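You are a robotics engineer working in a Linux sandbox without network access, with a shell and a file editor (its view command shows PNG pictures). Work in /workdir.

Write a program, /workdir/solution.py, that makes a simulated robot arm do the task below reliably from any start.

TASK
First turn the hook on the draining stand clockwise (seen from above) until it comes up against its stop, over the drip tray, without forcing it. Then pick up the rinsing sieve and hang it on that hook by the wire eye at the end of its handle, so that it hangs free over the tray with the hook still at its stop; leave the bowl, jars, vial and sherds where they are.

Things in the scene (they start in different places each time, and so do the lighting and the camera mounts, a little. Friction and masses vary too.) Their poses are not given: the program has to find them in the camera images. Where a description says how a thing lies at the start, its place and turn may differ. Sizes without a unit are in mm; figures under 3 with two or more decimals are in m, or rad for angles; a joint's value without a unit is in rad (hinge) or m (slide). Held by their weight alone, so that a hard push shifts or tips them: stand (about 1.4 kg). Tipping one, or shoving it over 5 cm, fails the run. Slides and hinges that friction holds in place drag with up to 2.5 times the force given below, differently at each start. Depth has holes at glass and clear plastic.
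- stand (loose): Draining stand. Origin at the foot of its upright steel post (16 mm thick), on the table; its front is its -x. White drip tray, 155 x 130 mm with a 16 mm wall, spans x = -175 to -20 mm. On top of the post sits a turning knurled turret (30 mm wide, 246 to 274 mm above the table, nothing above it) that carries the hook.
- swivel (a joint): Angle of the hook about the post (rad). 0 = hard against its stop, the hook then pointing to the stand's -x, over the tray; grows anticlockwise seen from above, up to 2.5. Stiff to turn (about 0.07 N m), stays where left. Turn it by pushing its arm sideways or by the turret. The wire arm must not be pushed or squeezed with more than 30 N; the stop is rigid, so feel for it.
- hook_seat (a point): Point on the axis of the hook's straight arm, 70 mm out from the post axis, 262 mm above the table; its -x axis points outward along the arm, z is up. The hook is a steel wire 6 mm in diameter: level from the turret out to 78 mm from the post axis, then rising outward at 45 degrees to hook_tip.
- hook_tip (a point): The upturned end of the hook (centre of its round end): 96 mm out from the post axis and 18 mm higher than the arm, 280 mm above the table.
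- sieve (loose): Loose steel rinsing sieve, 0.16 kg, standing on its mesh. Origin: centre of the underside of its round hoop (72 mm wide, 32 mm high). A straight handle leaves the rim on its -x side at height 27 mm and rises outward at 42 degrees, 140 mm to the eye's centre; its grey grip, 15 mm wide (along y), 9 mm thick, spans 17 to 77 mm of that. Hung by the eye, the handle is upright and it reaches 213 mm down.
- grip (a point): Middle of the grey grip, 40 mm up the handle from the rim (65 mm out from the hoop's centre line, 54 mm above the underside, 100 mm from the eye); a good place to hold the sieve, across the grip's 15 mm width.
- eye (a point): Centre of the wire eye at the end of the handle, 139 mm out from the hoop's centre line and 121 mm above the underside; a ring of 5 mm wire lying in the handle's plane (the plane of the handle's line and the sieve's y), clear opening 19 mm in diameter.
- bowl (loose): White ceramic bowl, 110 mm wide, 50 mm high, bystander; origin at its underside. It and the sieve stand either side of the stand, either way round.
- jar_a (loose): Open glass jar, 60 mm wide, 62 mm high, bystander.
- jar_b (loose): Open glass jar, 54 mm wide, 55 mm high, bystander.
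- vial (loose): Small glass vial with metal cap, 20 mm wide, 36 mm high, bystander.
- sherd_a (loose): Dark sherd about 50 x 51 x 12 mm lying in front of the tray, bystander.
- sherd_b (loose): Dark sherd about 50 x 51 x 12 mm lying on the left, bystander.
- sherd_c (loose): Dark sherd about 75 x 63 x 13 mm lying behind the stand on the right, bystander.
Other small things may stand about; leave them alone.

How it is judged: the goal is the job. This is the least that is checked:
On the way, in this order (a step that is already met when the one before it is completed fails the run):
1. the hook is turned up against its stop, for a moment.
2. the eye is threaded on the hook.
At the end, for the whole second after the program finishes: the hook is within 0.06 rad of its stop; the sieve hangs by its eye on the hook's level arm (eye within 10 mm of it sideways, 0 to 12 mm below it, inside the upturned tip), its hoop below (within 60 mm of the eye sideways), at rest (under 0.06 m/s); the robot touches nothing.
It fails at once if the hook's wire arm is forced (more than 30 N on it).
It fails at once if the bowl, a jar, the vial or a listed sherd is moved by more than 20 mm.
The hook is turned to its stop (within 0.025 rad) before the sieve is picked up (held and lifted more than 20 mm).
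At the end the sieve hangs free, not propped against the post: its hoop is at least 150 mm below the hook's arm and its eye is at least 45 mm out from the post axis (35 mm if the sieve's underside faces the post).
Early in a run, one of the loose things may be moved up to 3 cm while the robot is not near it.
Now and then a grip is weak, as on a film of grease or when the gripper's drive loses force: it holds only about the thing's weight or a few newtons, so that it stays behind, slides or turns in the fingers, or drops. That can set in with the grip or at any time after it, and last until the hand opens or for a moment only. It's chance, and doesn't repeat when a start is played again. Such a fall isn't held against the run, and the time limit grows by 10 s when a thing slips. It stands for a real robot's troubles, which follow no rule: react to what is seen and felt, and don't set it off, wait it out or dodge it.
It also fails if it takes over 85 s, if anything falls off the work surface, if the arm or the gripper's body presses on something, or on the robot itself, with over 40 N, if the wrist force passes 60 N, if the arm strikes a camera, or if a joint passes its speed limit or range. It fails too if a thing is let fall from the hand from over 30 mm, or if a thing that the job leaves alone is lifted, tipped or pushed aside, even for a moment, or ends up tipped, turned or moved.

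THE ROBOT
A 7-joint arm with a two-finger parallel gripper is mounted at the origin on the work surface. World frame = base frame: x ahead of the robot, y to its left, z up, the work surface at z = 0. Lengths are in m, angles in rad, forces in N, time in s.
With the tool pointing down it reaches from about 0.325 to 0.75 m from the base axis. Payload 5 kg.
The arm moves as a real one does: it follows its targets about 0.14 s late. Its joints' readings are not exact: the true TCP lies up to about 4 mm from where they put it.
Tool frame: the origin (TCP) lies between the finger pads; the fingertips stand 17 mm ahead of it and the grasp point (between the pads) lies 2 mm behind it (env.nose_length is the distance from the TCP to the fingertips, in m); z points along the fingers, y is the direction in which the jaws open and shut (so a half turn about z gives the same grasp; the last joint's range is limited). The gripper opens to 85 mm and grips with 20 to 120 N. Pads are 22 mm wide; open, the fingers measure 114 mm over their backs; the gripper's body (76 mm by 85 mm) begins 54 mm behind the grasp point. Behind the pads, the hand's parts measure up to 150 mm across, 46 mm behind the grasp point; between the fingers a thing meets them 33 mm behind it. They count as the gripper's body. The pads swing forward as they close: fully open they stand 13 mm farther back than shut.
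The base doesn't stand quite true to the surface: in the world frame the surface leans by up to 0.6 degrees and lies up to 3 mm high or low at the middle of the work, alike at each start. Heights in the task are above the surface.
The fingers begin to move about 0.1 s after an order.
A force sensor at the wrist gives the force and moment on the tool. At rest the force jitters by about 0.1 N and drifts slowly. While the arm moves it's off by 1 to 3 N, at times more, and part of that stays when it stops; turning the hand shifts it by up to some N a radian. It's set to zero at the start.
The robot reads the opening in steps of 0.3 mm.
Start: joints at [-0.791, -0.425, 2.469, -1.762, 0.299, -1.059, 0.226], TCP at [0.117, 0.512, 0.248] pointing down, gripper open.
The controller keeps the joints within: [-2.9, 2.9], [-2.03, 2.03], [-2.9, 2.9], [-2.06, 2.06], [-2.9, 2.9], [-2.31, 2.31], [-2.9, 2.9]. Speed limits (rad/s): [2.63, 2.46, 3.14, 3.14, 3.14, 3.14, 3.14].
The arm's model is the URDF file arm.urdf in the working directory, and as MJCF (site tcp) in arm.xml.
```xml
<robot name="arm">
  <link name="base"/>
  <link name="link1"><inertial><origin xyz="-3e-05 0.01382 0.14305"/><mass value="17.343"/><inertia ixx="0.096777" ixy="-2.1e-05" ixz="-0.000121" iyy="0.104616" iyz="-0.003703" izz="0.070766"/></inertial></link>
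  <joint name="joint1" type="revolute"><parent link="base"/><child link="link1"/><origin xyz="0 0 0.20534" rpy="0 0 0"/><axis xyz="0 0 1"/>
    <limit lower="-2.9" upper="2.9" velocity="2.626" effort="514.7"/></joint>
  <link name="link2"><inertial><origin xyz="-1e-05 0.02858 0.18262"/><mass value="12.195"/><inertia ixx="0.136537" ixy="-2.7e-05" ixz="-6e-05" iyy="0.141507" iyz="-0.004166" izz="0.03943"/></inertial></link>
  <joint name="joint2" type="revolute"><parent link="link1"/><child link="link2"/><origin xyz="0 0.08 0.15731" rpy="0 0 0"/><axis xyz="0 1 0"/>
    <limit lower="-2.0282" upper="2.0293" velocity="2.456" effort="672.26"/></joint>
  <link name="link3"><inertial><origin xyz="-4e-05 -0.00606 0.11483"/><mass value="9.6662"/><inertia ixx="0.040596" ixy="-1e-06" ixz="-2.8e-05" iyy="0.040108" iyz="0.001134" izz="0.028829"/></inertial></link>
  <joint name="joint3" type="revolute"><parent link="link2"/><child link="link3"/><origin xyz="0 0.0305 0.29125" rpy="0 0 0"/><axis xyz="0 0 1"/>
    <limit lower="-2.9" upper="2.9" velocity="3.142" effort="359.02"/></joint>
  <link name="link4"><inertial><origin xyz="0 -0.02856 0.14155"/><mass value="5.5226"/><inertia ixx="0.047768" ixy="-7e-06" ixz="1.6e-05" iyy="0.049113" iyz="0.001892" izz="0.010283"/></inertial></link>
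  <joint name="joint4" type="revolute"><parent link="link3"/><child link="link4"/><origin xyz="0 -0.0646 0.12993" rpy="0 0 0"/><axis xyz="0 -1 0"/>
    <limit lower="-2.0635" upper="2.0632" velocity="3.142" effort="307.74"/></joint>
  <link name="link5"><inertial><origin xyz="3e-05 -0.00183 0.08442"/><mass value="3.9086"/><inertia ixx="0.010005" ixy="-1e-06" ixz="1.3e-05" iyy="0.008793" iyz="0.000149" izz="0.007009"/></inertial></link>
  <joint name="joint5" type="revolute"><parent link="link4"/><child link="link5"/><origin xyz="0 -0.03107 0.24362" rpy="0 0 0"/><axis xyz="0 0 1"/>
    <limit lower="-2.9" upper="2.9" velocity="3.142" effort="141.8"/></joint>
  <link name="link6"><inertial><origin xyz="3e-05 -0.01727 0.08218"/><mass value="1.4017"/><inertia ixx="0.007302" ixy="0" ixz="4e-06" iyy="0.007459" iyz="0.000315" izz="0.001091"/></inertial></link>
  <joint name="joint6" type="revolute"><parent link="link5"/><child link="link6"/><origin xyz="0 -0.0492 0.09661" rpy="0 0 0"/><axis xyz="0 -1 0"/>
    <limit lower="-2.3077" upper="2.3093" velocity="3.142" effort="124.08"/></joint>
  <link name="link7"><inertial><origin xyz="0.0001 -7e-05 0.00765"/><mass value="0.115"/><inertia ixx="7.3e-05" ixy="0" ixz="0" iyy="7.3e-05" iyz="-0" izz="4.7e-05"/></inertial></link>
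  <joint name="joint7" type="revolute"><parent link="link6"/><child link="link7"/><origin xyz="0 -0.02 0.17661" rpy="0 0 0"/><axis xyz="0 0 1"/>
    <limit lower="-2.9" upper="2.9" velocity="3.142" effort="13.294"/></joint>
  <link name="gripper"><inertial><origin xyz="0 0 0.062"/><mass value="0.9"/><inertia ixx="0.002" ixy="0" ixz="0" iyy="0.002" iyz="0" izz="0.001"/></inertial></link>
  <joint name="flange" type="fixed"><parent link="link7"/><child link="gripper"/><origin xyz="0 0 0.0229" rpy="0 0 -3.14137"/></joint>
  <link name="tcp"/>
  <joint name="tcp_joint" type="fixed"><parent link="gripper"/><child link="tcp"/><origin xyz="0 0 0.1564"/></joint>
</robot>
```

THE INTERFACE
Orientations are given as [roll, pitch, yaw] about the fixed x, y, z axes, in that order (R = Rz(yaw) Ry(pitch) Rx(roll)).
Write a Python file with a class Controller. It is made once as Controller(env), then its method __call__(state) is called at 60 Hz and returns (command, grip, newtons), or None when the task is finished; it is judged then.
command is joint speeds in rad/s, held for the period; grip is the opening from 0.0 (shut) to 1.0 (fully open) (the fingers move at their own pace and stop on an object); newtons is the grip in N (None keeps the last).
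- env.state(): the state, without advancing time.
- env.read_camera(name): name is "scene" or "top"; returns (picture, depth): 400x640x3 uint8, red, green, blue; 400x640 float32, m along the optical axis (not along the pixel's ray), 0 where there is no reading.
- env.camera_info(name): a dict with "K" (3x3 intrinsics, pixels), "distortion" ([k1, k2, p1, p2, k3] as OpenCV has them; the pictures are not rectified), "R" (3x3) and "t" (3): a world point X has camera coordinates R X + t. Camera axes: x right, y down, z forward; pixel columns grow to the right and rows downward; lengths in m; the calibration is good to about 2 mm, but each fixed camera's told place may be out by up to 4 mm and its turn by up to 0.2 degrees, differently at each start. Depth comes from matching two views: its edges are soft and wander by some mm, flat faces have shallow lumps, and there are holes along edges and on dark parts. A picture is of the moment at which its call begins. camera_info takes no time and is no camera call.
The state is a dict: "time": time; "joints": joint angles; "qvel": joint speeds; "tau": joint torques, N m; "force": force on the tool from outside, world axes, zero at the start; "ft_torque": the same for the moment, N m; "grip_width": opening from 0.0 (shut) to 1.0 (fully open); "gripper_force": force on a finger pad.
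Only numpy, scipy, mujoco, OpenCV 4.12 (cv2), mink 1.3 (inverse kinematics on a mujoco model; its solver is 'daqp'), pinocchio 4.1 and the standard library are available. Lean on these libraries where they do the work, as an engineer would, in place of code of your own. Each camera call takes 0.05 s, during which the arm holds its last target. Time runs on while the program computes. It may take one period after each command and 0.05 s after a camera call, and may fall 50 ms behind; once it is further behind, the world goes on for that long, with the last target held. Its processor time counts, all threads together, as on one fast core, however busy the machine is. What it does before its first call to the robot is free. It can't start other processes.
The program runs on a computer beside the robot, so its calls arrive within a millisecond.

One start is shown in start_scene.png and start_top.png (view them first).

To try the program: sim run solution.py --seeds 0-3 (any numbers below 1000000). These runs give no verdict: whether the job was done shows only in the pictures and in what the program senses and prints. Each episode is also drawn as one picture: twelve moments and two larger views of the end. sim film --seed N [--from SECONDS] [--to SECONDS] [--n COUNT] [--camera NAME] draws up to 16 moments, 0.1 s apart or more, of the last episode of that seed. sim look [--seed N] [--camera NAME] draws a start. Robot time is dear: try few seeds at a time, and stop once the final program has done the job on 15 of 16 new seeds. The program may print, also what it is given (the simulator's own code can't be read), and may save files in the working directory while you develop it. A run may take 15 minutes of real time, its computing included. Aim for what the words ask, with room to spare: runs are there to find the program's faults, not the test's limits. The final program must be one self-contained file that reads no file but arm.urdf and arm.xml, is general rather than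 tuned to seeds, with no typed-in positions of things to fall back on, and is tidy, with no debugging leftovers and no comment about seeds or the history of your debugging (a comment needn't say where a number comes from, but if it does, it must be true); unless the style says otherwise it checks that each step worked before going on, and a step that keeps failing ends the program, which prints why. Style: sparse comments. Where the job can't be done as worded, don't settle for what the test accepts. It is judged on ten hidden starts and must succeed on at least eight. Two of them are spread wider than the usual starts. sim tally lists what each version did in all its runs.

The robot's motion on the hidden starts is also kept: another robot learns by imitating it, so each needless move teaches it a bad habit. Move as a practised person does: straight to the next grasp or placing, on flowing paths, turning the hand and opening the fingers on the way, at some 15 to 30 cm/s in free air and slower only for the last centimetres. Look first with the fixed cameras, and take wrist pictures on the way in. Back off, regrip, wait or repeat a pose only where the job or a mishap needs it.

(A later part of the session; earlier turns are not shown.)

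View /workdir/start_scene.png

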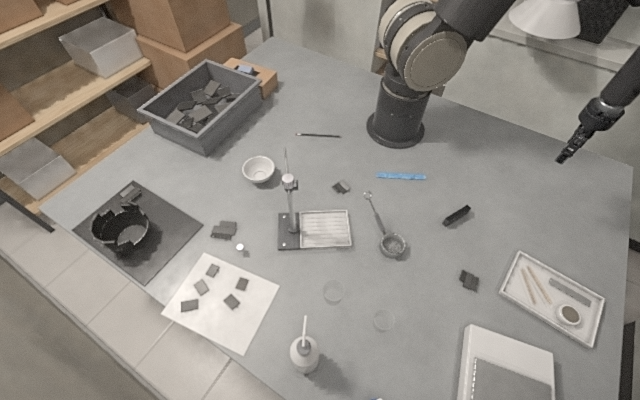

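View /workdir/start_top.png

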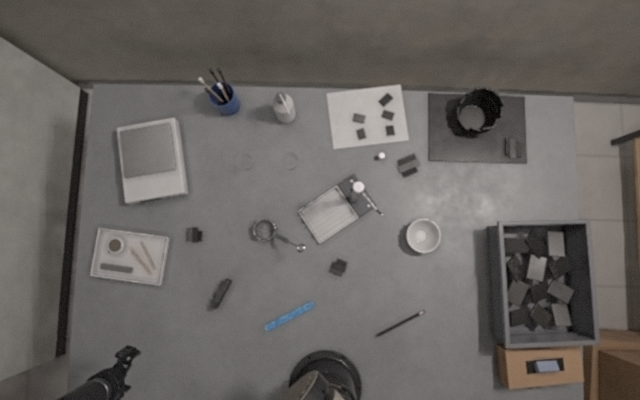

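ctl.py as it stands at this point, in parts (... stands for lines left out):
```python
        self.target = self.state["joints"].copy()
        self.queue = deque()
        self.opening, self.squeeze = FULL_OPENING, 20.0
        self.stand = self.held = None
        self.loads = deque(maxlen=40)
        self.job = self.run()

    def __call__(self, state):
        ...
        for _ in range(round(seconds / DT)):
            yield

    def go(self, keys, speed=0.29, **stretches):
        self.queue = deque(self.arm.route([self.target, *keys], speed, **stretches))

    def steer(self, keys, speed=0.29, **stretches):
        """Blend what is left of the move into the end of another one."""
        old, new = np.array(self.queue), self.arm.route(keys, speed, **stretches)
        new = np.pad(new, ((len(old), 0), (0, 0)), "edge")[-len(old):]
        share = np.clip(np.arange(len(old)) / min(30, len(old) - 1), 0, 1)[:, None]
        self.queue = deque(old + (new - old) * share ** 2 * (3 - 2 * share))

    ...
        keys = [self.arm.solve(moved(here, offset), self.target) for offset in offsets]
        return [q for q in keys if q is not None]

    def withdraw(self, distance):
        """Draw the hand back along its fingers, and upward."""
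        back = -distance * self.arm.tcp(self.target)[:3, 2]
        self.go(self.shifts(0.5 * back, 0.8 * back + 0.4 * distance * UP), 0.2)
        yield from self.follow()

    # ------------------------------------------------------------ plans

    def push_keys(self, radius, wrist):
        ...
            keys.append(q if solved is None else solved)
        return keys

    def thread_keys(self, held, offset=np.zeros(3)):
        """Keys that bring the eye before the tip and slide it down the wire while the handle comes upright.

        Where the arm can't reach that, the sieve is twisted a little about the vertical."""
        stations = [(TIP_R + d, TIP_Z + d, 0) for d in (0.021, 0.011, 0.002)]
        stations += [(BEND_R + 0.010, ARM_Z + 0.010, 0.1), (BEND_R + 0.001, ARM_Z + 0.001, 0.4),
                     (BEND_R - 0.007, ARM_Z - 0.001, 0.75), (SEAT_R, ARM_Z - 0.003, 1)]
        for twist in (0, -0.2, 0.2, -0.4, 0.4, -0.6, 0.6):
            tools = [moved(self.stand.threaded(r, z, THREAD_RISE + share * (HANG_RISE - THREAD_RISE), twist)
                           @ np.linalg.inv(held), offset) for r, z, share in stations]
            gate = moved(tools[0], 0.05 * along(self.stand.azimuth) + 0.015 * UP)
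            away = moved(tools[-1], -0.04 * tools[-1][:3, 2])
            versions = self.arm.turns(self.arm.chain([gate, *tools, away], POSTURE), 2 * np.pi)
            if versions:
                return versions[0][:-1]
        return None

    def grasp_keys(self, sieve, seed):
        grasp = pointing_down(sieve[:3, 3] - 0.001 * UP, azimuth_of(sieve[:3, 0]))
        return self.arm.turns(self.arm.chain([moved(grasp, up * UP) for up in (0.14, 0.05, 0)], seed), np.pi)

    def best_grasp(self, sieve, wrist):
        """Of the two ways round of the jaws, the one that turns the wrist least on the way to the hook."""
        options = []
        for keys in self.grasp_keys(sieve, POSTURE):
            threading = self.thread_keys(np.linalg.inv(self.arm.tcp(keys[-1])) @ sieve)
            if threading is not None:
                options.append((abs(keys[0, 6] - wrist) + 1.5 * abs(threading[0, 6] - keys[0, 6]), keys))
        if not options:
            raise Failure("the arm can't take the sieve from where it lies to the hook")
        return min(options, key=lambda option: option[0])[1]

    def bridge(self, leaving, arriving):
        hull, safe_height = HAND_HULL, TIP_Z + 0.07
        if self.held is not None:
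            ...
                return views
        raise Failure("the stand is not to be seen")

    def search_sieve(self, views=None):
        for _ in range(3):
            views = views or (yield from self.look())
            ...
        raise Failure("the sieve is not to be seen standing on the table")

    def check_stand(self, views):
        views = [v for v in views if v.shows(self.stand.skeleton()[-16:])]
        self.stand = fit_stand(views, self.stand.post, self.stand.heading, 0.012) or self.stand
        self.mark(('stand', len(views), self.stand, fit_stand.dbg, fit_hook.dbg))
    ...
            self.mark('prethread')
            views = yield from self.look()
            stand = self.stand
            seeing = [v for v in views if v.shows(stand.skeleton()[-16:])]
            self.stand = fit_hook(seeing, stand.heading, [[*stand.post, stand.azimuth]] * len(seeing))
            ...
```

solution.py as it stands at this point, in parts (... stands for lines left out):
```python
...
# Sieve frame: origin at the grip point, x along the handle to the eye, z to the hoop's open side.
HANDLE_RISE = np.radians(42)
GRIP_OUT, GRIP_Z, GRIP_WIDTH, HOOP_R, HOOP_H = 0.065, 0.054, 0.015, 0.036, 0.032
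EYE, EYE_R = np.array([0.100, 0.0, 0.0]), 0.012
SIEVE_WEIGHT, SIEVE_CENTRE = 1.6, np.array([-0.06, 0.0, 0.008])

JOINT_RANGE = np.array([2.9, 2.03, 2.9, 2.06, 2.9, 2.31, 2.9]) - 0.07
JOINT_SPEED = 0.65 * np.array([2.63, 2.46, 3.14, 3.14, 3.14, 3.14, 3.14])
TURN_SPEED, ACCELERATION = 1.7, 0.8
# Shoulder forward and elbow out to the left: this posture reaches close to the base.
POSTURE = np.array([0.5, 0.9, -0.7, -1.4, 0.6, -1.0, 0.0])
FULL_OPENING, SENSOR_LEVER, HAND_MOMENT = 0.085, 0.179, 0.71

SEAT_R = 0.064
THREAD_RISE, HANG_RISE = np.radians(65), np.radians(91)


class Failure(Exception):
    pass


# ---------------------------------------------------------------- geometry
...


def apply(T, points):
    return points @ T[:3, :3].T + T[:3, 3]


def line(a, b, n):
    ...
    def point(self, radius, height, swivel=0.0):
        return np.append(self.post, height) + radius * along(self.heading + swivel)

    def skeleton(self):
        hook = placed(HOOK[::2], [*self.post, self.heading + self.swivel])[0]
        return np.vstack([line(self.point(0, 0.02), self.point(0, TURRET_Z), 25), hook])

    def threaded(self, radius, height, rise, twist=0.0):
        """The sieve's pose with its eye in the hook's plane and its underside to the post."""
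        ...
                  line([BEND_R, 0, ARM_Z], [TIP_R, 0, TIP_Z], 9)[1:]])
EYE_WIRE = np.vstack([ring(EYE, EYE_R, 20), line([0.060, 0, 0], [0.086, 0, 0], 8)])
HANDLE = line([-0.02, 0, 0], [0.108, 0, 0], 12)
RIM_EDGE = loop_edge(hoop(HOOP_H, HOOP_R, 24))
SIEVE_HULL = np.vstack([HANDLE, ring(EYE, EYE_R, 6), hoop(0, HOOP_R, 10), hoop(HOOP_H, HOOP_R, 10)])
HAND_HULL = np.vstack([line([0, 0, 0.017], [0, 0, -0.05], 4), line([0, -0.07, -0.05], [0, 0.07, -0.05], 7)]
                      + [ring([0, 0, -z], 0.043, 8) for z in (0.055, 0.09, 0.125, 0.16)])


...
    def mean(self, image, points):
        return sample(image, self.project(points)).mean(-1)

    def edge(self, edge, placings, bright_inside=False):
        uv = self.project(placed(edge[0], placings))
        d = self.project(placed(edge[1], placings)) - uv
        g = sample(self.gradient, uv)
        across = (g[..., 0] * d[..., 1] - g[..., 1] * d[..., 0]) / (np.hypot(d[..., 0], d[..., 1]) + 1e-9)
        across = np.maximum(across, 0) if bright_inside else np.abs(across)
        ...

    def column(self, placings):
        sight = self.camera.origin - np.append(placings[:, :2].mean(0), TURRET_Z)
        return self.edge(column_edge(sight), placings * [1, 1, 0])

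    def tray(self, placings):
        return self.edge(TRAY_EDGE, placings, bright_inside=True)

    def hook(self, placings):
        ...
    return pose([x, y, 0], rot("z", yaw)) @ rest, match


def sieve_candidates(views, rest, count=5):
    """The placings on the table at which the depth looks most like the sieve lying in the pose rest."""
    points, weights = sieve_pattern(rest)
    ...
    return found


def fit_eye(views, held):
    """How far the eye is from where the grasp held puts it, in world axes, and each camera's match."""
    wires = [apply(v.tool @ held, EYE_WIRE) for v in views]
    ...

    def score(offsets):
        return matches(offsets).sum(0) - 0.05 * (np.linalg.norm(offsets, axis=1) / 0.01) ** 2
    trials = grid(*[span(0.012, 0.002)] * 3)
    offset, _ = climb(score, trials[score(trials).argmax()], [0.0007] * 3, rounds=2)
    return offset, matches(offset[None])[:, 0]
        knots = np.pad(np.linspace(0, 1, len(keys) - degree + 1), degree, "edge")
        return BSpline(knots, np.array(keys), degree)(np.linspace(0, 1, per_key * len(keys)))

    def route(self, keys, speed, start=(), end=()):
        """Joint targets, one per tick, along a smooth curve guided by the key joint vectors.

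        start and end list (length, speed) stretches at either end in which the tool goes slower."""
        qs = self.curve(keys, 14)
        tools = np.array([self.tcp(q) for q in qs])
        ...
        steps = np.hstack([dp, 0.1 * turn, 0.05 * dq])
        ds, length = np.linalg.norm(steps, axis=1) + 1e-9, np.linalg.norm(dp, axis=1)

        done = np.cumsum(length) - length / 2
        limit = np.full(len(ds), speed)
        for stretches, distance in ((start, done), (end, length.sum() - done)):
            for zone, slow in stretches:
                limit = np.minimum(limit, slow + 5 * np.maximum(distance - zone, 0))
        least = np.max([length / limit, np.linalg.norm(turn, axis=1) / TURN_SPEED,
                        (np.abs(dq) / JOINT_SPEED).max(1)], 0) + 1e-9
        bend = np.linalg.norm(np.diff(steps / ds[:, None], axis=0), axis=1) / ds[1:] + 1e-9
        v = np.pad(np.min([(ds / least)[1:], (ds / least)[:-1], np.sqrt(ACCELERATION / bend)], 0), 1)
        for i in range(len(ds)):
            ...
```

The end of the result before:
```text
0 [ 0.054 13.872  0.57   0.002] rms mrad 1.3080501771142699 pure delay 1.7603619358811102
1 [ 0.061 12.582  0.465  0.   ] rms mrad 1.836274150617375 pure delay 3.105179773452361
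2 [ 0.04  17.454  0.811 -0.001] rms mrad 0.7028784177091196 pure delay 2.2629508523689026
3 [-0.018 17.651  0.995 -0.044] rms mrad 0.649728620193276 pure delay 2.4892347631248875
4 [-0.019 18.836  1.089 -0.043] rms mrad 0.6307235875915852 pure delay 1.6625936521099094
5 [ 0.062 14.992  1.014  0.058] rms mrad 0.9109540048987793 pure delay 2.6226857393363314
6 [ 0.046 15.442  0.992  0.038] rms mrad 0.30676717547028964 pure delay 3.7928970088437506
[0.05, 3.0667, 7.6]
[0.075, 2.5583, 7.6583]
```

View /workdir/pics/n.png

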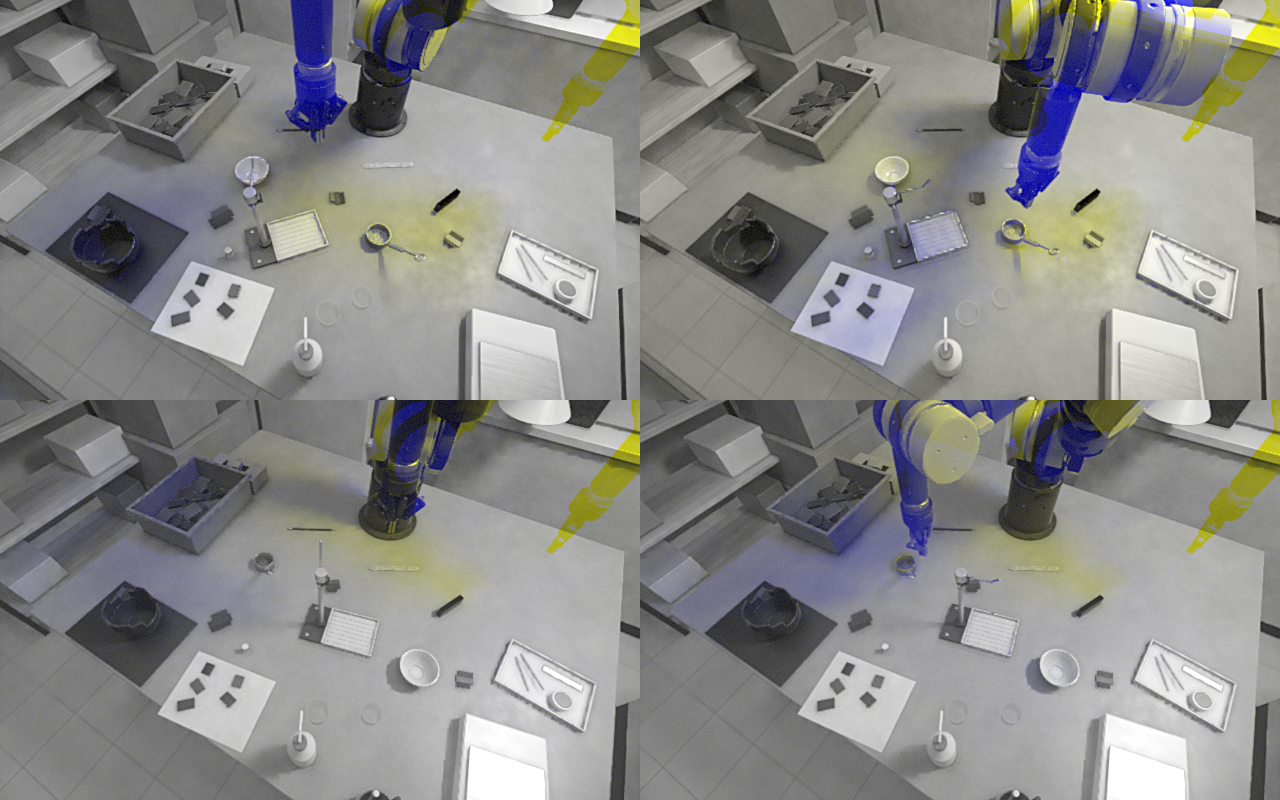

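```bash
cd /workdir; sim film --seed 1 --from 2.8 --to 5.0 --n 12 --camera scene; sim film --seed 0 --from 2.5 --to 7.5 --n 16 --camera scene
```

```text
picture: /workdir/pics/part_1_1.png
picture: /workdir/pics/part_2_0.png
```

```bash
cd /workdir; python3 - <<'E'
import cv2,numpy as np
for f,n,(u,v) in (('part_1_1',12,(378,235)),('part_2_0',16,(264,162))):
    im=cv2.imread(f'pics/{f}.png',0); print(im.shape)
    w=im.shape[1]//4; h=round(w*400/640); s=w/640
    T=[im[(i//4)*h:(i//4+1)*h,(i%4)*w:(i%4+1)*w] for i in range(n)]
    x,y=int(u*s),int(v*s); r=int(14*s)+1
    print([cv2.minMaxLoc(cv2.matchTemplate(t[y-3*r:y+3*r,x-3*r:x+3*r],T[0][y-r:y+r,x-r:x+r],cv2.TM_CCOEFF_NORMED))[3] for t in T])
E
```

View /workdir/pics/part_1_1.png

```text
(675, 1200)
[(14, 14), (14, 14), (14, 14), (14, 14), (28, 8), (28, 8), (28, 8), (28, 8), (24, 9), (24, 8), (26, 6), (27, 8)]
(900, 1200)
[(14, 14), (14, 14), (14, 14), (12, 21), (10, 1), (10, 1), (27, 1), (28, 1), (25, 0), (25, 0), (25, 0), (25, 0), (24, 3), (24, 3), (24, 3), (24, 3)]
```

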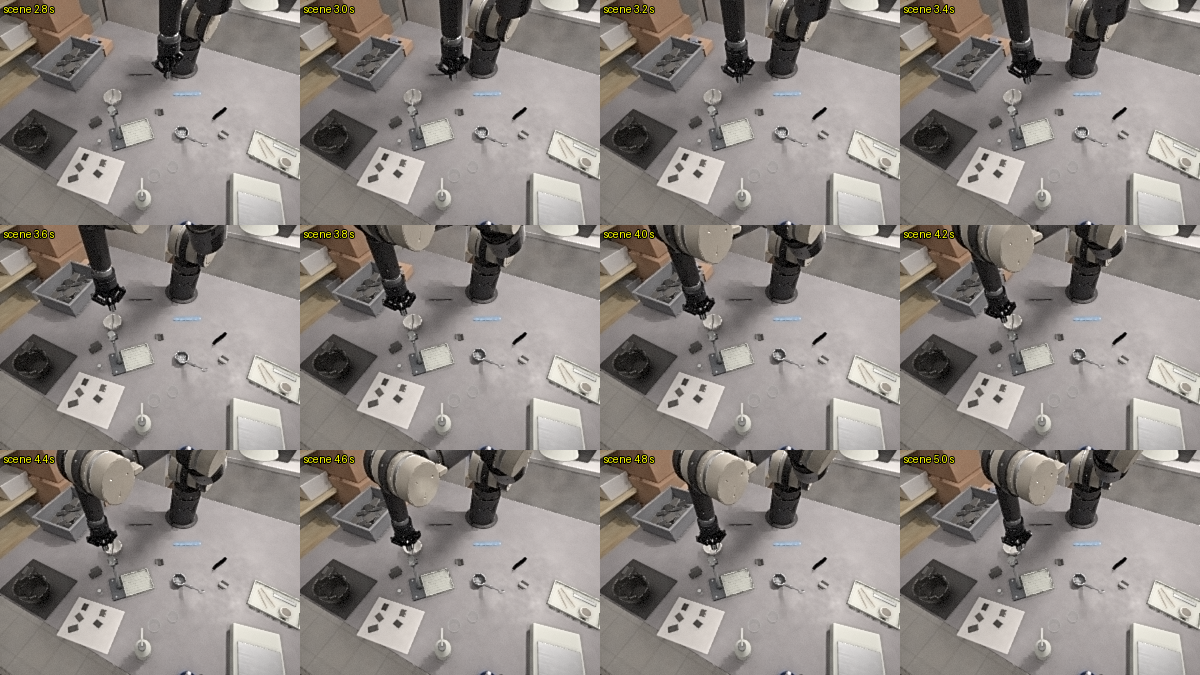

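```bash
cd /workdir; python3 - <<'E'
s=open('head.py').read()
def R(a,b,n=1):
    global s
    assert s.count(a)>=1,a
    s=s.replace(a,b)
R('''    def edge(self, edge, placings, bright_inside=False):
        uv = self.project(placed(edge[0], placings))
        d = self.project(placed(edge[1], placings)) - uv
''','''    def edge(self, edge, bright_inside=False):
        uv = self.project(edge[0])
        d = self.project(edge[1]) - uv
''')
R("self.edge(column_edge(sight), placings * [1, 1, 0])","self.edge([placed(p, placings * [1, 1, 0]) for p in column_edge(sight)])")
R("self.edge(TRAY_EDGE, placings, bright_inside=True)","self.edge([placed(p, placings) for p in TRAY_EDGE], bright_inside=True)")
R('''    return points @ T[:3, :3].T + T[:3, 3]
''','''    """The points under a pose, or under each of a stack of poses."""
    return points @ T[..., :3, :3].swapaxes(-1, -2) + (T[:, None, :3, 3] if T.ndim == 3 else T[:3, 3])
''')
a=s.index("def handle_pattern"); b=s.index("def sieve_candidates")
s=s[:a]+'''def fit_sieve(views, guess, reach):
    """Pose and match of the standing sieve, searched for within reach of the placing guess."""
    views = [v for v in views if v.shows(placed(apply(STANDING, SIEVE_HULL), guess)[0])]
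    if not views:
        return None, 0
    rim, wires = [apply(STANDING, p) for p in RIM_EDGE], apply(STANDING, EYE_WIRE)

    def score(p):
        pattern, wire, edge = placed(HANDLE_PATTERN, p), placed(wires, p), [placed(r, p) for r in rim]
        misfit = np.mean([(sample(v.rising, v.project(pattern)) - ON_HANDLE) ** 2 for v in views], (0, 2))
        return 1 - np.sqrt(2 * misfit) + np.mean([0.5 * v.mean(v.wire, wire) + v.edge(edge) for v in views], 0)
    trials = guess + grid(span(reach, 0.005), span(reach, 0.005), span(0.1 + 5 * reach, 0.07))
    best, match = climb(score, trials[score(trials).argmax()], [0.002, 0.002, 0.03], rounds=3)
    return pose([*best[:2], 0], rot("z", best[2])) @ STANDING, match


'''+s[b:]
R('''def sieve_candidates(views, rest, count=3):
    """The placings on the table that look most like the sieve lying in the pose rest."""''','''def sieve_candidates(views, count):
    """The placings on the table that look most like the standing sieve."""''')
R('''    handle, wanted = handle_pattern(rest)
    rim = apply(rest, hoop(HOOP_H - 0.004, HOOP_R - 0.002, 10))
    points = np.vstack([handle, rim])
    kinds = [("rising", w) for w in wanted]''','''    rim = ring([-GRIP_OUT, 0, HOOP_H - 0.004], HOOP_R - 0.002, 10)
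    points = np.vstack([HANDLE_PATTERN, rim])
    kinds = [("rising", on) for on in ON_HANDLE]''')
R('''RIM_EDGE = ''','''HANDLE_PATTERN = apply(STANDING, np.vstack([HANDLE[2:], HANDLE[3::2] + [0, 0.026, 0], HANDLE[3::2] - [0, 0.026, 0]]))
ON_HANDLE = HANDLE_PATTERN[:, 1] == 0  # the other points lie in the air beside it
RIM_EDGE = ''')
R("fit_sieve(views, STANDING, guess, 0.005) for guess in sieve_candidates(views, STANDING)]","fit_sieve(views, guess, 0.005) for guess in sieve_candidates(views, 4)]")
R("[(f[0][:2, 3], f[1]) for f in fits]","[(f[0] is not None and f[0][:2, 3], round(f[1],2)) for f in fits]")
a=s.index("def fit_hanging"); b=s.index("def fit_eye")
s=s[:a]+'''def fit_hanging(view, stand):
    """Where the hoop is if the sieve hangs on the hook's level arm, and the match."""
    def poses(trials):
        radius, swing, sway, twist = trials.T
        turn = Rotation.from_euler("ZYXZ"[:3], np.stack([0 * swing + stand.azimuth + np.pi, swing, sway], 1))
        R = (turn * Rotation.from_euler("ZY", np.stack([twist, 0 * twist - HANG_RISE], 1))).as_matrix()
        T = np.tile(np.eye(4), (len(R), 1, 1))
        T[:, :3, :3] = R
        T[:, :3, 3] = stand.point(radius[:, None], ARM_Z - EYE_PLAY) - R @ EYE
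        return T

    def score(trials):
        T = poses(trials)
        return (view.mean(view.lofty, apply(T, HANDLE)) + view.mean(view.wire, apply(T, EYE_WIRE))
                + view.edge([apply(T, p) for p in RIM_EDGE]))
    trials = grid(np.arange(0.046, 0.08, 0.004), span(0.09, 0.03), span(0.06, 0.03), span(0.6, 0.2))
    best, match = climb(score, trials[score(trials).argmax()], [0.001, 0.008, 0.008, 0.06], rounds=2)
    fit_hanging.dbg = best
    return apply(poses(best[None])[0], SIEVE_CENTRE), match


'''.replace('"ZYXZ"[:3]','"ZYX"')+s[b:]
R("EYE, EYE_R = np.array([0.100, 0.0, 0.0]), 0.012","EYE, EYE_R, EYE_PLAY = np.array([0.100, 0.0, 0.0]), 0.012, 0.0065")
R("span(0.012, 0.002)] * 3","span(0.016, 0.002)] * 3")
R("SIEVE_MATCH = 1.15\nPUSH_R, NUDGE_R, FINGER_TO_WIRE, SEAT_R = 0.072, 0.088, 0.014, 0.064","STAND_MATCH, SIEVE_MATCH, EYE_MATCH, HANGING_MATCH = 0.6, 1.2, 0.25, 1.5\nPUSH_R, NUDGE_R, FINGER_TO_WIRE, SEAT_R = 0.072, 0.090, 0.015, 0.064")
R("f[2] > 0.6]","f[2] > STAND_MATCH]")
R("for z in (0.055, 0.09, 0.125, 0.16)])","for z in np.arange(0.055, 0.27, 0.03)])")
R("def route(self, keys, speed, start=(), end=()):","def route(self, keys, speed=0.29, acceleration=0.8, end=()):")
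R("start and end list (length, speed) stretches at either end in which the tool goes slower.","end lists (length, speed) stretches before the end in which the tool goes slower.")
R('''        done = np.cumsum(length) - length / 2
        limit = np.full(len(ds), speed)
        for stretches, distance in ((start, done), (end, length.sum() - done)):
            for zone, slow in stretches:
                limit = np.minimum(limit, slow + 5 * np.maximum(distance - zone, 0))
''','''        left = length.sum() - np.cumsum(length) + length / 2
        limit = np.full(len(ds), speed)
        for stretch, slow in end:
            limit = np.minimum(limit, slow + 5 * np.maximum(left - stretch, 0))
''')
R("TURN_SPEED, ACCELERATION = 1.7, 0.8","TURN_SPEED = 1.7"); R("ACCELERATION","acceleration")
open('head.py','w').write(s)

s=open('ctl.py').read()
R('''    def go(self, keys, speed=0.29, **stretches):
        self.queue = deque(self.arm.route([self.target, *keys], speed, **stretches))

    def steer(self, keys, speed=0.29, **stretches):
        """Blend what is left of the move into the end of another one."""
        old, new = np.array(self.queue), self.arm.route(keys, speed, **stretches)
''','''    def go(self, keys, **pace):
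        self.queue = deque(self.arm.route([self.target, *keys], **pace) if len(keys) else ())

    def steer(self, keys, **pace):
        """Blend what is left of the move into the end of another one."""
        old, new = np.array([*self.queue, self.target][:max(len(self.queue), 1)]), self.arm.route(keys, **pace)
''')
R("np.arange(len(old)) / min(30, len(old) - 1)","np.arange(1, len(old) + 1) / min(30, len(old))")
R('''    def withdraw(self, distance):
        """Draw the hand back along its fingers, and upward."""
        back = -distance * self.arm.tcp(self.target)[:3, 2]
        self.go(self.shifts(0.5 * back, 0.8 * back + 0.4 * distance * UP), 0.2)
        yield from self.follow()

''','''    def let_go(self):
        """Open the fingers and draw the hand back along them, and upward."""
        self.opening, self.held = 0.05, None
        for _ in range(40):
            yield
            if self.width() > 0.035:
                break
        back = -self.arm.tcp(self.target)[:3, 2]
        self.go(self.shifts(0.04 * back, 0.08 * back + 0.04 * UP), speed=0.2)
        yield from self.follow()

''')
a=s.index("    def thread_keys"); b=s.index("    def bridge(self, leaving, arriving):")
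s=s[:a]+'''    def thread_keys(self, held, offset=np.zeros(3)):
        """Keys for a gate before the hook and then for THREAD_PATH; None if out of reach.

        Where the arm can't reach it straight, the sieve is twisted a little about the vertical."""
        for twist in (0, -0.2, 0.2, -0.4, 0.4, -0.6, 0.6):
            tools = [moved(self.stand.threaded(r, z, THREAD_RISE + share * (HANG_RISE - THREAD_RISE), twist)
                           @ np.linalg.inv(held), offset) for r, z, share in THREAD_PATH]
            gate = moved(tools[0], 0.05 * along(self.stand.azimuth) + 0.015 * UP)
            away = moved(tools[-1], -0.04 * tools[-1][:3, 2])
            versions = self.arm.turns(self.arm.chain([gate, *tools, away], POSTURE), 2 * np.pi)
            if versions:
                return versions[0][:-1]
        return None

    def grasp_keys(self, sieve, wrist):
        """Keys down to the grip: upright unless the hook is in the way, with the jaws the way round
        that turns the wrist least. None if there are none from which the hook can be reached."""
        for lean in (0, 0.25, -0.15, 0.5):
            grasp = pointing_down(sieve[:3, 3] - 0.001 * UP, azimuth_of(sieve[:3, 0])) @ pose(rotation=rot("y", lean))
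            approach = self.arm.chain([moved(grasp, -back * grasp[:3, 2]) for back in (0.14, 0.05, 0)], POSTURE)
            if approach is None or self.arm.clearance(approach, HAND_HULL, self.stand) < 0.022:
                continue
            options = []
            for keys in self.arm.turns(approach, np.pi):
                threading = self.thread_keys(np.linalg.inv(self.arm.tcp(keys[-1])) @ sieve)
                if threading is not None:
                    options.append((wrist(keys[0, 6]) + abs(threading[0, 6] - keys[0, 6]), keys))
            if options:
                return min(options, key=lambda option: option[0])[1]
        raise Failure("the arm can't take the sieve from where it lies to the hook")

'''.replace("def grasp_keys(self, sieve, wrist):","def grasp_keys(self, sieve, wrist, loyalty):").replace("wrist(keys[0, 6])","loyalty * abs(keys[0, 6] - wrist)").replace("that turns the wrist least. None if there are none from which the hook can be reached.","that turns the wrist least; loyalty weighs the turn before the grasp against the one after it.")+s[b:]
a=s.index("    def search_sieve")
s=s[:a]+'''    def search_sieve(self, views):
        for attempt in range(3):
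            sieve = find_sieve(views)
            self.mark(('sieve', find_sieve.dbg))
            if sieve is not None:
                return sieve
            if attempt == 1 and not self.nearer_than(0.01, self.aside)():
                keys = self.arm.turns(self.arm.chain([pointing_down(self.aside, 0)], POSTURE), np.pi)
                self.go(self.bridge([], min(keys, key=lambda k: abs(k[0, 6] - self.target[6]))))
                yield from self.follow()
            yield from self.pause(0.4)
            views = yield from self.look()
        raise Failure("the sieve is not to be seen standing on the table")

    def check_stand(self, views):
        views = [v for v in views if v.shows(self.stand.skeleton()[-16:])]
        self.stand = (fit_stand(views, self.stand.post, self.stand.heading, 0.009)
                      or fit_stand(views, self.stand.post, self.stand.heading, 0.036) or self.stand)
        self.mark(('stand', len(views), self.stand, [round(f[1], 2) for f in fit_stand.dbg], [round(h[2] - self.stand.heading, 3) for h in fit_hook.dbg]))

    def turn_hook(self, radius, first=False):
        """Sweep the hook's arm round with the shut fingers until the stop is felt; returns whether it was."""
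        def plan(wrist):
            keys, sweep = self.push_keys(radius, wrist)
            return keys, dict(end=[(sweep + 0.03, 0.11), (0.020, 0.022)])
        start = self.target
        keys, pace = plan(start[6])
        lead = self.unfolding_keys(keys[0]) if first else self.bridge([], keys)[:-len(keys)]
        self.go([*lead, *keys], **pace)
        self.opening, self.squeeze = 0.0, 20.0

        if first:  # the stand may have been moved since it was seen
            yield from self.follow(until=self.nearer_than(0.15, self.stand.point(0, TURRET_Z)))
            view, = yield from self.look(1)
            base, match = fit_base(view, self.stand.post, self.stand.heading, 0.036)
            self.mark(('relook', base[:2] - self.stand.post, base[2] - self.stand.heading, match))
            if match > STAND_MATCH and np.linalg.norm(base[:2] - self.stand.post) > 0.008:
                yield
                self.stand = fit_stand([view], base[:2], base[2], 0.003) or self.stand
                keys, pace = plan(keys[0, 6])
                self.steer([start, *lead, *keys], **pace)
        if not (yield from self.follow(self.bumped, self.nearer_than(0.03, self.arm.tcp(keys[2])[:3, 3]))):
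            return False

        # The wrist moment shows a sideways push on the fingertips far better than the wrist force does.
        rest, pushes = self.load()[3:], deque(maxlen=30)
        near_stop = self.nearer_than(0.028, self.arm.tcp(keys[-1])[:3, 3])

        def at_stop():
            pushes.append((self.load()[3:] - rest) @ along(self.stand.heading) / SENSOR_LEVER)
            drag = np.median(pushes)
            return near_stop() and (pushes[-1] > 3.6 or drag > 0.6 and pushes[-1] > drag + 0.7)
        halted = not (yield from self.follow(lambda: at_stop() or self.bumped()))
        self.mark(('felt', halted, np.median(pushes), pushes[-1], np.linalg.norm(self.arm.tcp(self.state['joints'])[:3, 3] - self.arm.tcp(keys[-1])[:3, 3])))
        if near_stop():
            self.stand = Stand(self.stand.post, self.stand.heading, 0.0)
        return halted and near_stop()

    def leaving_hook(self):
        aside = 0.012 * along(self.stand.heading + np.pi / 2)
        return self.shifts(aside, aside + 0.035 * UP, aside + 0.08 * UP)

    def seat_hook(self, radius, tolerance):
        """Push the hook on until it is seen to be at its stop."""
        for _ in range(3):
            if self.stand.swivel < tolerance:
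                return
            felt = yield from self.turn_hook(radius)
            self.go(self.leaving_hook()[:2] + self.shifts(0.09 * UP + 0.1 * along(self.stand.heading)))
            yield from self.follow()
            self.check_stand((yield from self.look()))
            tolerance = max(tolerance, 0.06 * felt)
        if self.stand.swivel >= tolerance:
            raise Failure("the hook won't stay at its stop")

    def fetch(self, sieve, leaving):
        """Go and grip the sieve, looking again at it and at the hook on the way.

        Returns the grasp's keys, or None if the grasp failed or the hook is not at its stop."""
        start, keys = self.target, self.grasp_keys(sieve, self.target[6], 0.6)
        lead = self.bridge(leaving, keys)[:-len(keys)]
        pace = dict(end=[(0.005, 0.05)])
        self.go([*lead, *keys], **pace)
        yield from self.follow(until=self.nearer_than(0.2, sieve[:3, 3]))
        self.opening = 0.055
        views = yield from self.look(spacing=6)
        seen, match = fit_sieve(views, [*sieve[:2, 3], azimuth_of(sieve[:3, 0])], 0.035)
        self.mark(('resieve', seen is not None and (seen[:2, 3] - sieve[:2, 3], azimuth_of(seen[:3, 0]) - azimuth_of(sieve[:3, 0])), match))
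        yield
        if match > SIEVE_MATCH and np.abs(apply(seen, SIEVE_HULL) - apply(sieve, SIEVE_HULL)).max() > 0.005:
            sieve, keys = seen, self.grasp_keys(seen, keys[0, 6], 10)
            self.steer([start, *lead, *keys], **pace)
            yield
        self.check_stand(views)
        if self.stand.swivel > self.tolerance:
            self.go(self.shifts(0.05 * UP))
            yield from self.follow()
            return None
        if not (yield from self.follow(self.bumped, lambda: len(self.queue) < 4)):
            return None

        self.opening, self.squeeze = 0.0, 60.0
        for _ in range(45):
            yield
            if self.state["gripper_force"] > 40:
                break
        yield from self.pause(0.08)
        self.mark(('grip', self.width(), self.state["gripper_force"]))
        if self.slipped():
            return None
        self.held = np.linalg.inv(self.arm.tcp(self.state["joints"])) @ sieve
        return keys

    def carry(self):
        """Lift the sieve and bring its eye before the hook's tip. Returns whether it is still well held."""
        keys = self.thread_keys(self.held)
        if keys is None:
            return False
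        outward = self.arm.tcp(self.target)[:3, 3] * [1, 1, 0] - self.stand.point(0, 0)
        outward *= max(0.21 / np.linalg.norm(outward) - 1, 0)
        self.go(self.bridge(self.shifts(0.05 * UP, 0.15 * UP + outward), keys[:2]), end=[(0.005, 0.06)])
        yield from self.follow(self.slipped, lambda: self.arm.tcp(self.target)[2, 3] > 0.18)
        self.loads.clear()
        yield
        return (yield from self.follow(lambda: self.slipped() or self.bumped())) and not self.slipped()

    def locate_eye(self):
        """The eye's offset from where the grasp puts it, and its place; None if it isn't seen near there."""
        views = yield from self.look()
        stand = self.stand
        seeing = [v for v in views if v.shows(stand.skeleton()[-16:])]
        if seeing:
            self.stand = fit_hook(seeing, stand.heading, [[*stand.post, stand.azimuth]] * len(seeing))
        offset, matches = fit_eye(views, self.held)
        eye = apply(views[-1].tool @ self.held, EYE) + offset
        self.mark(('eye', len(seeing), self.stand.swivel, offset, matches, (eye - self.stand.point(0, ARM_Z)) @ rot('z', self.stand.azimuth)))
        self.note[len(self.shots)] = (self.stand, self.held, offset, [c.shift for c in self.cameras])
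        return (offset, eye) if matches.mean() > EYE_MATCH else (None, None)

    def thread(self):
        """Slide the eye down the wire. Returns True once it is round the level arm, or the sieve has
        left the fingers, and False, clear of the hook, if the sieve needs gripping anew."""
        pace = dict(speed=0.07, acceleration=0.15)
        start = self.target
        trail = [start]
        for _ in range(6):
            yield from self.pause(0.1)
            if self.width() < 0.002:
                return True
            offset, eye = yield from self.locate_eye()
            radius = None if eye is None else np.linalg.norm(eye[:2] - self.stand.post)
            on_wire = (len(trail) > 1 and eye is not None and radius < TIP_R - 0.003
                       and np.linalg.norm(self.stand.wire() - eye, axis=1).min() < EYE_PLAY + 0.004)
            if on_wire and (radius < BEND_R - 0.004 or self.slipped()):
                return True
            if len(trail) > 1 and not on_wire:
                self.go(trail[::-1], **pace)
                yield from self.follow(self.bumped)
                trail = [start]
                continue
            if eye is None or self.slipped():
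                return False

            # The miss may lie in the grasp or in the arm's readings: half of it is laid to each.
            held = moved(self.held, self.arm.tcp(self.target)[:3, :3].T @ offset / 2)
            keys = self.thread_keys(held, -offset / 2)
            if keys is None:
                return on_wire
            ahead = [q for q, (r, _, _) in zip(keys[2:], THREAD_PATH[1:]) if not on_wire or r < radius - 0.003]
            self.go(ahead, **pace)
            path = list(self.queue)
            self.peak = np.zeros(2)
            def stop():
                self.peak = np.maximum(self.peak, self.jolt())
                return self.touched() or self.slipped()
            done = yield from self.follow(stop)
            self.mark(('seated', done, self.peak))
            trail += path[:np.linalg.norm(path - self.target, axis=1).argmin() + 1:8]
        raise Failure("the eye won't go onto the hook")

    def set_down(self, grasp):
        """Lower a sieve that has shifted in the fingers onto the place it was taken from."""
        def dropped():
            return self.width() < 0.002
        here, place = self.arm.tcp(self.target), self.arm.tcp(grasp[-1])
        lead = []
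        if np.linalg.norm(here[:2, 3] - place[:2, 3]) > 0.03:
            over = self.arm.chain([moved(place, 0.19 * UP)], grasp[-1])
            outward = 0.04 * along(azimuth_of(here[:2, 3] - self.stand.post))
            lead = self.bridge(self.shifts(outward + max(0.24 - here[2, 3], 0) * UP), grasp[:1] if over is None else over)
            self.go(lead)
            if not (yield from self.follow(dropped)):
                return
        self.go(self.arm.chain([place, moved(place, -0.004 * UP)], grasp[-1]), speed=0.06, acceleration=0.3)
        yield from self.follow(lambda: dropped() or self.touched())
        yield from self.pause(0.2)

    def hangs(self, views):
        """Whether the sieve is seen on the hook; if so, waits for it to come to rest."""
        hoop_was, match = fit_hanging(views[0], self.stand)
        self.mark(('hanging', match, fit_hanging.dbg))
        if match < HANGING_MATCH:
            return False
        for _ in range(20):
            yield from self.pause(0.1)
            view, = yield from self.look(1)
            hoop_is, _ = fit_hanging(view, self.stand)
            self.mark(('swing', hoop_is - hoop_was, fit_hanging.dbg))
            if np.linalg.norm(hoop_is - hoop_was) < 0.004:
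                break
            hoop_was = hoop_is
        return True

    def run(self):
        views = yield from self.survey()
        self.mark(('survey', self.stand))
        sieve = yield from self.search_sieve(views)
        felt = yield from self.turn_hook(PUSH_R, first=True)
        self.tolerance = 0.07 if felt else 0.025
        leaving = self.leaving_hook()
        for _ in range(4):
            grasp = yield from self.fetch(sieve, leaving)
            if grasp is not None:
                threaded = (yield from self.carry()) and (yield from self.thread())
                self.mark(('threaded', threaded, self.width()))
                if not threaded and self.width() > 0.002:
                    yield from self.set_down(grasp)
            if grasp is not None or self.stand.swivel <= self.tolerance:
                yield from self.let_go()
            views = yield from self.look()
            self.check_stand(views)
            if (yield from self.hangs(views)):
                yield from self.seat_hook(NUDGE_R, 0.045)
                print("The sieve hangs on the hook.")
                return
            if self.stand.swivel > self.tolerance:
                yield from self.seat_hook(PUSH_R, self.tolerance)
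                self.tolerance = 0.07
                views = yield from self.look()
            sieve, leaving = (yield from self.search_sieve(views)), []
        raise Failure("the sieve could not be gripped and hung in four tries")
'''
R("        self.stand = self.held = None\n","        self.stand = self.held = None\n        self.aside = self.arm.tcp(self.target)[:3, 3] + 0.1 * UP\n")
open('ctl.py','w').write(s)
s=open('head.py').read()
R("THREAD_RISE, HANG_RISE = np.radians(65), np.radians(91)\n","""THREAD_RISE, HANG_RISE = np.radians(65), np.radians(91)
# The eye's way onto the hook: distance from the post, height, and how far the handle has come upright.
THREAD_PATH = [(TIP_R + d, TIP_Z + d, 0) for d in (0.023, 0.012, 0.002)] + [
    (BEND_R + 0.010, ARM_Z + 0.010, 0.1), (BEND_R + 0.001, ARM_Z + 0.001, 0.4),
    (BEND_R - 0.007, ARM_Z - 0.001, 0.75), (SEAT_R, ARM_Z - 0.0025, 1)]
""")
R('''    def skeleton(self):
        hook = placed(HOOK[::2], [*self.post, self.azimuth])[0]
        return np.vstack([line(self.point(0, 0.02), self.point(0, TURRET_Z), 25), hook])
''','''    def wire(self):
        return placed(HOOK, [*self.post, self.azimuth])[0]

    def skeleton(self):
        return np.vstack([line(self.point(0, 0.02), self.point(0, TURRET_Z), 25), self.wire()])
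''')
open('head.py','w').write(s)
E
sed -i 's/self.stand.skeleton()\[-16:\]/self.stand.wire()/; s/stand.skeleton()\[-16:\]/stand.wire()/' ctl.py
cat head.py ctl.py tail.py > dev.py; sim run dev.py --seeds 0-3
```

```text
seed 0: ran (19.07 s, 0.17 s of it while the program computed)
  peaks (forces smoothed over 0.04 s; joint_speed as a share of its limit): {'wrist_N': 11.31, 'joint_speed': 0.44}
  printed:
    The sieve hangs on the hook.
    log L95854
    0.20 ('survey', Stand(post=([0.5553, 0.0104]), heading=(1.8070861079722742), swivel=(1.8800000000000003)))
    0.20 ('sieve', [(([ 0.48, -0.24]), (1.38)), (([ 0.775, -0.473]), (1.08)), (([ 0.542 , -0.0075]), (0.96)), (([ 0.5135, -0.02  ]), (1.03))])
    2.71 ('relook', ([-0.0023,  0.0041]), (0.00749999999999984), (0.7979050923582114))
    5.91 ('felt', True, (1.202995259405125), (2.535138289424485), (0.010894129678875267))
    7.96 ('resieve', (([0.011, 0.017]), (0.039999999999999925)), (1.5711067144142767))
    7.99 ('stand', 2, Stand(post=([0.5548, 0.0115]), heading=(1.8104675317489514), swivel=(0.0012499999999999734)), [(0.76), (0.79)], [(0.02), (-0.017)])
    9.66 ('grip', 0.013705503512880563, 58.18761348724365)
    13.61 ('eye', 2, (-0.0050000000000001155), ([ 0.    ,  0.0013, -0.0006]), ([0.6697, 0.6183], dtype=float32), ([ 0.1228, -0.    ,  0.0413]))
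    15.91 ('seated', True, ([1.8294, 0.0338]))
    16.14 ('eye', 2, (0.0024999999999997247), ([0.0026, 0.0016, 0.0006]), ([0.3754, 0.6412], dtype=float32), ([ 0.063 , -0.0041, -0.0007]))
    16.14 ('threaded', True, 0.013705503512880563)
    17.44 ('stand', 2, Stand(post=([0.5541, 0.0108]), heading=(1.8065109550866003), swivel=(0.0024999999999999467)), [(0.73), (0.89)], [(0.02), (-0.015)])
    17.44 ('hanging', (1.8458841469310603), ([ 0.0615, -0.018 ,  0.024 ,  0.12  ]))
    17.61 ('swing', ([-0.0011, -0.0066, -0.    ]), ([ 0.0615, -0.056 ,  0.008 ,  0.14  ]))
    17.77 ('swing', ([ 0.0003,  0.0008, -0.    ]), ([ 0.0615, -0.052 ,  0.01  ,  0.11  ]))
seed 1: ran (17.54 s, 0.21 s of it while the program computed)
  peaks (forces smoothed over 0.04 s; joint_speed as a share of its limit): {'wrist_N': 7.02, 'joint_speed': 0.47}
  printed:
    The sieve hangs on the hook.
    log L54266
    0.20 ('survey', Stand(post=([ 0.6782, -0.094 ]), heading=(2.352617799416307), swivel=(1.2912500000000002)))
    0.20 ('sieve', [(([0.5415, 0.2515]), (1.47)), (([ 0.651, -0.106]), (0.9)), (([ 0.4915, -0.304 ]), (0.82)), (([ 0.7055, -0.0675]), (0.86))])
    3.29 ('relook', ([-0.0019,  0.0019]), (0.003750000000000142), (0.8930431645334229))
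    5.91 ('felt', True, (1.0081805670432828), (1.7476868646512116), (0.014276330009253088))
    7.92 ('resieve', (([-0.0085, -0.018 ]), (0.022500000000000187)), (1.7537299773242379))
    7.96 ('stand', 2, Stand(post=([ 0.679 , -0.0948]), heading=(2.352513429606765), swivel=(0.00875000000000048)), [(0.91), (0.93)], [(0.013), (0.005)])
    9.43 ('grip', 0.014010070257611243, 58.27165067195892)
    11.97 ('eye', 2, (0.006250000000000533), ([-0.0024,  0.0087, -0.002 ]), ([0.5441, 0.599 ], dtype=float32), ([ 0.1263, -0.0037,  0.0391]))
    14.38 ('seated', True, ([1.5726, 0.1613]))
    14.61 ('eye', 2, (-0.02374999999999927), ([ 0.0016,  0.0137, -0.001 ]), ([0.6466, 0.5525], dtype=float32), ([ 0.0648, -0.0046,  0.0006]))
    14.61 ('threaded', True, 0.014010070257611243)
    15.91 ('stand', 2, Stand(post=([ 0.6791, -0.0943]), heading=(2.358614699265074), swivel=(0.003749999999999698)), [(0.86), (0.79)], [(0.007), (0.0)])
    15.91 ('hanging', (2.2028960618572424), ([ 0.0635, -0.03  ,  0.008 , -0.03  ]))
    16.07 ('swing', ([ 0.0014, -0.0061,  0.0001]), ([ 0.063, -0.06 , -0.012,  0.   ]))
    16.24 ('swing', ([-0.0003,  0.0006, -0.    ]), ([ 0.063, -0.056, -0.012, -0.03 ]))
seed 2: ran (32.01 s, 0.41 s of it while the program computed)
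  peaks (forces smoothed over 0.04 s; joint_speed as a share of its limit): {'wrist_N': 16.09, 'joint_speed': 0.42}
  printed:
    The sieve hangs on the hook.
    log L66669
    0.20 ('survey', Stand(post=([ 0.531 , -0.1685]), heading=(1.845154949397785), swivel=(1.6300000000000001)))
    0.20 ('sieve', [(([0.5965, 0.2125]), (1.53)), (([ 0.7825, -0.443 ]), (1.23)), (([ 0.7775, -0.428 ]), (1.08)), (([ 0.5185, -0.201 ]), (1.3))])
    3.17 ('relook', ([0.0086, 0.0255]), (0.0), (0.9881100548415678))
    5.43 ('felt', True, (0.7333012951491236), (1.9933028196412683), (0.036260757021175635))
    7.35 ('resieve', (([-0.002 , -0.0025]), (0.0)), (1.7322319696264694))
    7.37 ('stand', 2, Stand(post=([ 0.5397, -0.1418]), heading=(1.8378162096916468), swivel=(0.23750000000000027)), [(0.88), (0.86)], [(0.265), (0.21)])
    8.10 ('stand', 2, Stand(post=([ 0.5398, -0.1428]), heading=(1.8416312144614073), swivel=(0.21750000000000025)), [(0.9), (0.89)], [(0.225), (0.21)])
    8.10 ('hanging', (0.7048397568378792), ([0.075, 0.06 , 0.034, 0.   ]))
    10.68 ('felt', True, (1.1720395938802706), (2.3040621434456288), (0.019658344900446687))
    11.93 ('stand', 2, Stand(post=([ 0.5401, -0.142 ]), heading=(1.844335552000682), swivel=(0.04499999999999993)), [(0.99), (0.77)], [(0.07), (0.02)])
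    12.07 ('sieve', [(([ 0.7835, -0.442 ]), (1.16)), (([0.7205, 0.51  ]), (1.11)), (([ 0.572, -0.365]), (0.86)), (([0.7405, 0.5045]), (0.97))])
    12.65 ('sieve', [(([ 0.7825, -0.4465]), (1.19)), (([0.61 , 0.508]), (0.94)), (([ 0.5675, -0.3675]), (0.84)), (([0.688 , 0.4845]), (0.9))])
    16.00 ('sieve', [(([0.596 , 0.2125]), (1.7)), (([ 0.786 , -0.4385]), (1.24)), (([0.596, 0.226]), (1.26)), (([ 0.781, -0.458]), (1.05))])
    18.23 ('resieve', (([-0.0005,  0.    ]), (0.0)), (1.6695274284422534))
    18.24 ('stand', 2, Stand(post=([ 0.5402, -0.1419]), heading=(1.842835034077703), swivel=(0.05625000000000013)), [(1.0), (0.93)], [(0.083), (0.03)])
    19.94 ('grip', 0.014010070257611243, 56.00502514047548)
    22.18 ('eye', 2, (0.050000000000000044), ([ 0.006 ,  0.0024, -0.0027]), ([0.5919, 0.6118], dtype=float32), ([ 0.1183, -0.0062,  0.0381]))
    24.48 ('seated', True, ([1.3701, 0.04  ]))
    24.71 ('eye', 2, (0.06125000000000003), ([-0.0006,  0.0007, -0.0029]), ([0.4463, 0.5737], dtype=float32), ([ 0.0653,  0.0058, -0.0025]))
    24.71 ('threaded', True, 0.013705503512880563)
    26.01 ('stand', 2, Stand(post=([ 0.5401, -0.1419]), heading=(1.8438375668131222), swivel=(0.05750000000000011)), [(0.87), (0.8)], [(0.078), (0.038)])
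    26.01 ('hanging', (2.070431804662042), ([0.063, 0.   , 0.038, 0.06 ]))
    26.18 ('swing', ([ 0.0032, -0.0057, -0.    ]), ([ 0.062, -0.034,  0.048,  0.14 ]))
    26.34 ('swing', ([-0.0046, -0.0012, -0.0001]), ([ 0.063, -0.038,  0.016,  0.06 ]))
    26.51 ('swing', ([-0.    ,  0.0057,  0.0001]), ([ 0.063, -0.004,  0.03 ,  0.14 ]))
    26.68 ('swing', ([-0.0005,  0.0012,  0.    ]), ([0.063, 0.004, 0.026, 0.03 ]))
    29.41 ('felt', True, (0.12429303328867582), (3.749469104090212), (0.014749458657411691))
    30.66 ('stand', 2, Stand(post=([ 0.54  , -0.1424]), heading=(1.8400380144376187), swivel=(-0.010000000000000009)), [(0.91), (0.79)], [(0.018), (-0.038)])
seed 3: ran (11.77 s, 0.33 s of it while the program computed)
  peaks (forces smoothed over 0.04 s; joint_speed as a share of its limit): {'wrist_N': 11.03, 'joint_speed': 0.39}
  printed:
    Giving up: the arm can't take the sieve from where it lies to the hook
    log L89711
    0.20 ('survey', Stand(post=([ 0.6335, -0.1304]), heading=(2.1346989810584924), swivel=(1.0462499999999997)))
    0.20 ('sieve', [(([ 0.5125, -0.337 ]), (1.4)), (([ 0.7925, -0.4395]), (1.21)), (([ 0.6555, -0.125 ]), (1.15)), (([ 0.599 , -0.1715]), (1.13))])
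    3.28 ('relook', ([0.0008, 0.    ]), (0.0), (0.7875136062504915))
    5.70 ('felt', True, (1.8868075664196065), (2.7700774759457336), (0.013202182377210063))
    7.37 ('resieve', False, 0)
    7.38 ('stand', 2, Stand(post=([ 0.6336, -0.1306]), heading=(2.130948981058492), swivel=(0.02124999999999977)), [(0.82), (0.73)], [(0.02), (0.022)])
    8.97 ('grip', 0.010050702576112413, 58.618462504819036)
    10.33 ('stand', 2, Stand(post=([ 0.6333, -0.1307]), heading=(2.1238058295151996), swivel=(0.03000000000000025)), [(0.79), (0.76)], [(0.04), (0.02)])
    10.33 ('hanging', (0.7601161136852743), ([ 0.049, -0.082,  0.056, -0.78 ]))
    10.33 ('sieve', [(([ 0.7935, -0.434 ]), (1.24)), (([0.6935, 0.495 ]), (1.16)), (([ 0.8155, -0.3915]), (1.27)), (([0.71  , 0.4925]), (1.08))])
seed 0 drawn, picture: /workdir/pics/film_19_0.png
seed 1 drawn, picture: /workdir/pics/film_19_1.png
seed 2 drawn, picture: /workdir/pics/film_19_2.png
seed 3 drawn, picture: /workdir/pics/film_19_3.png
4 run
```

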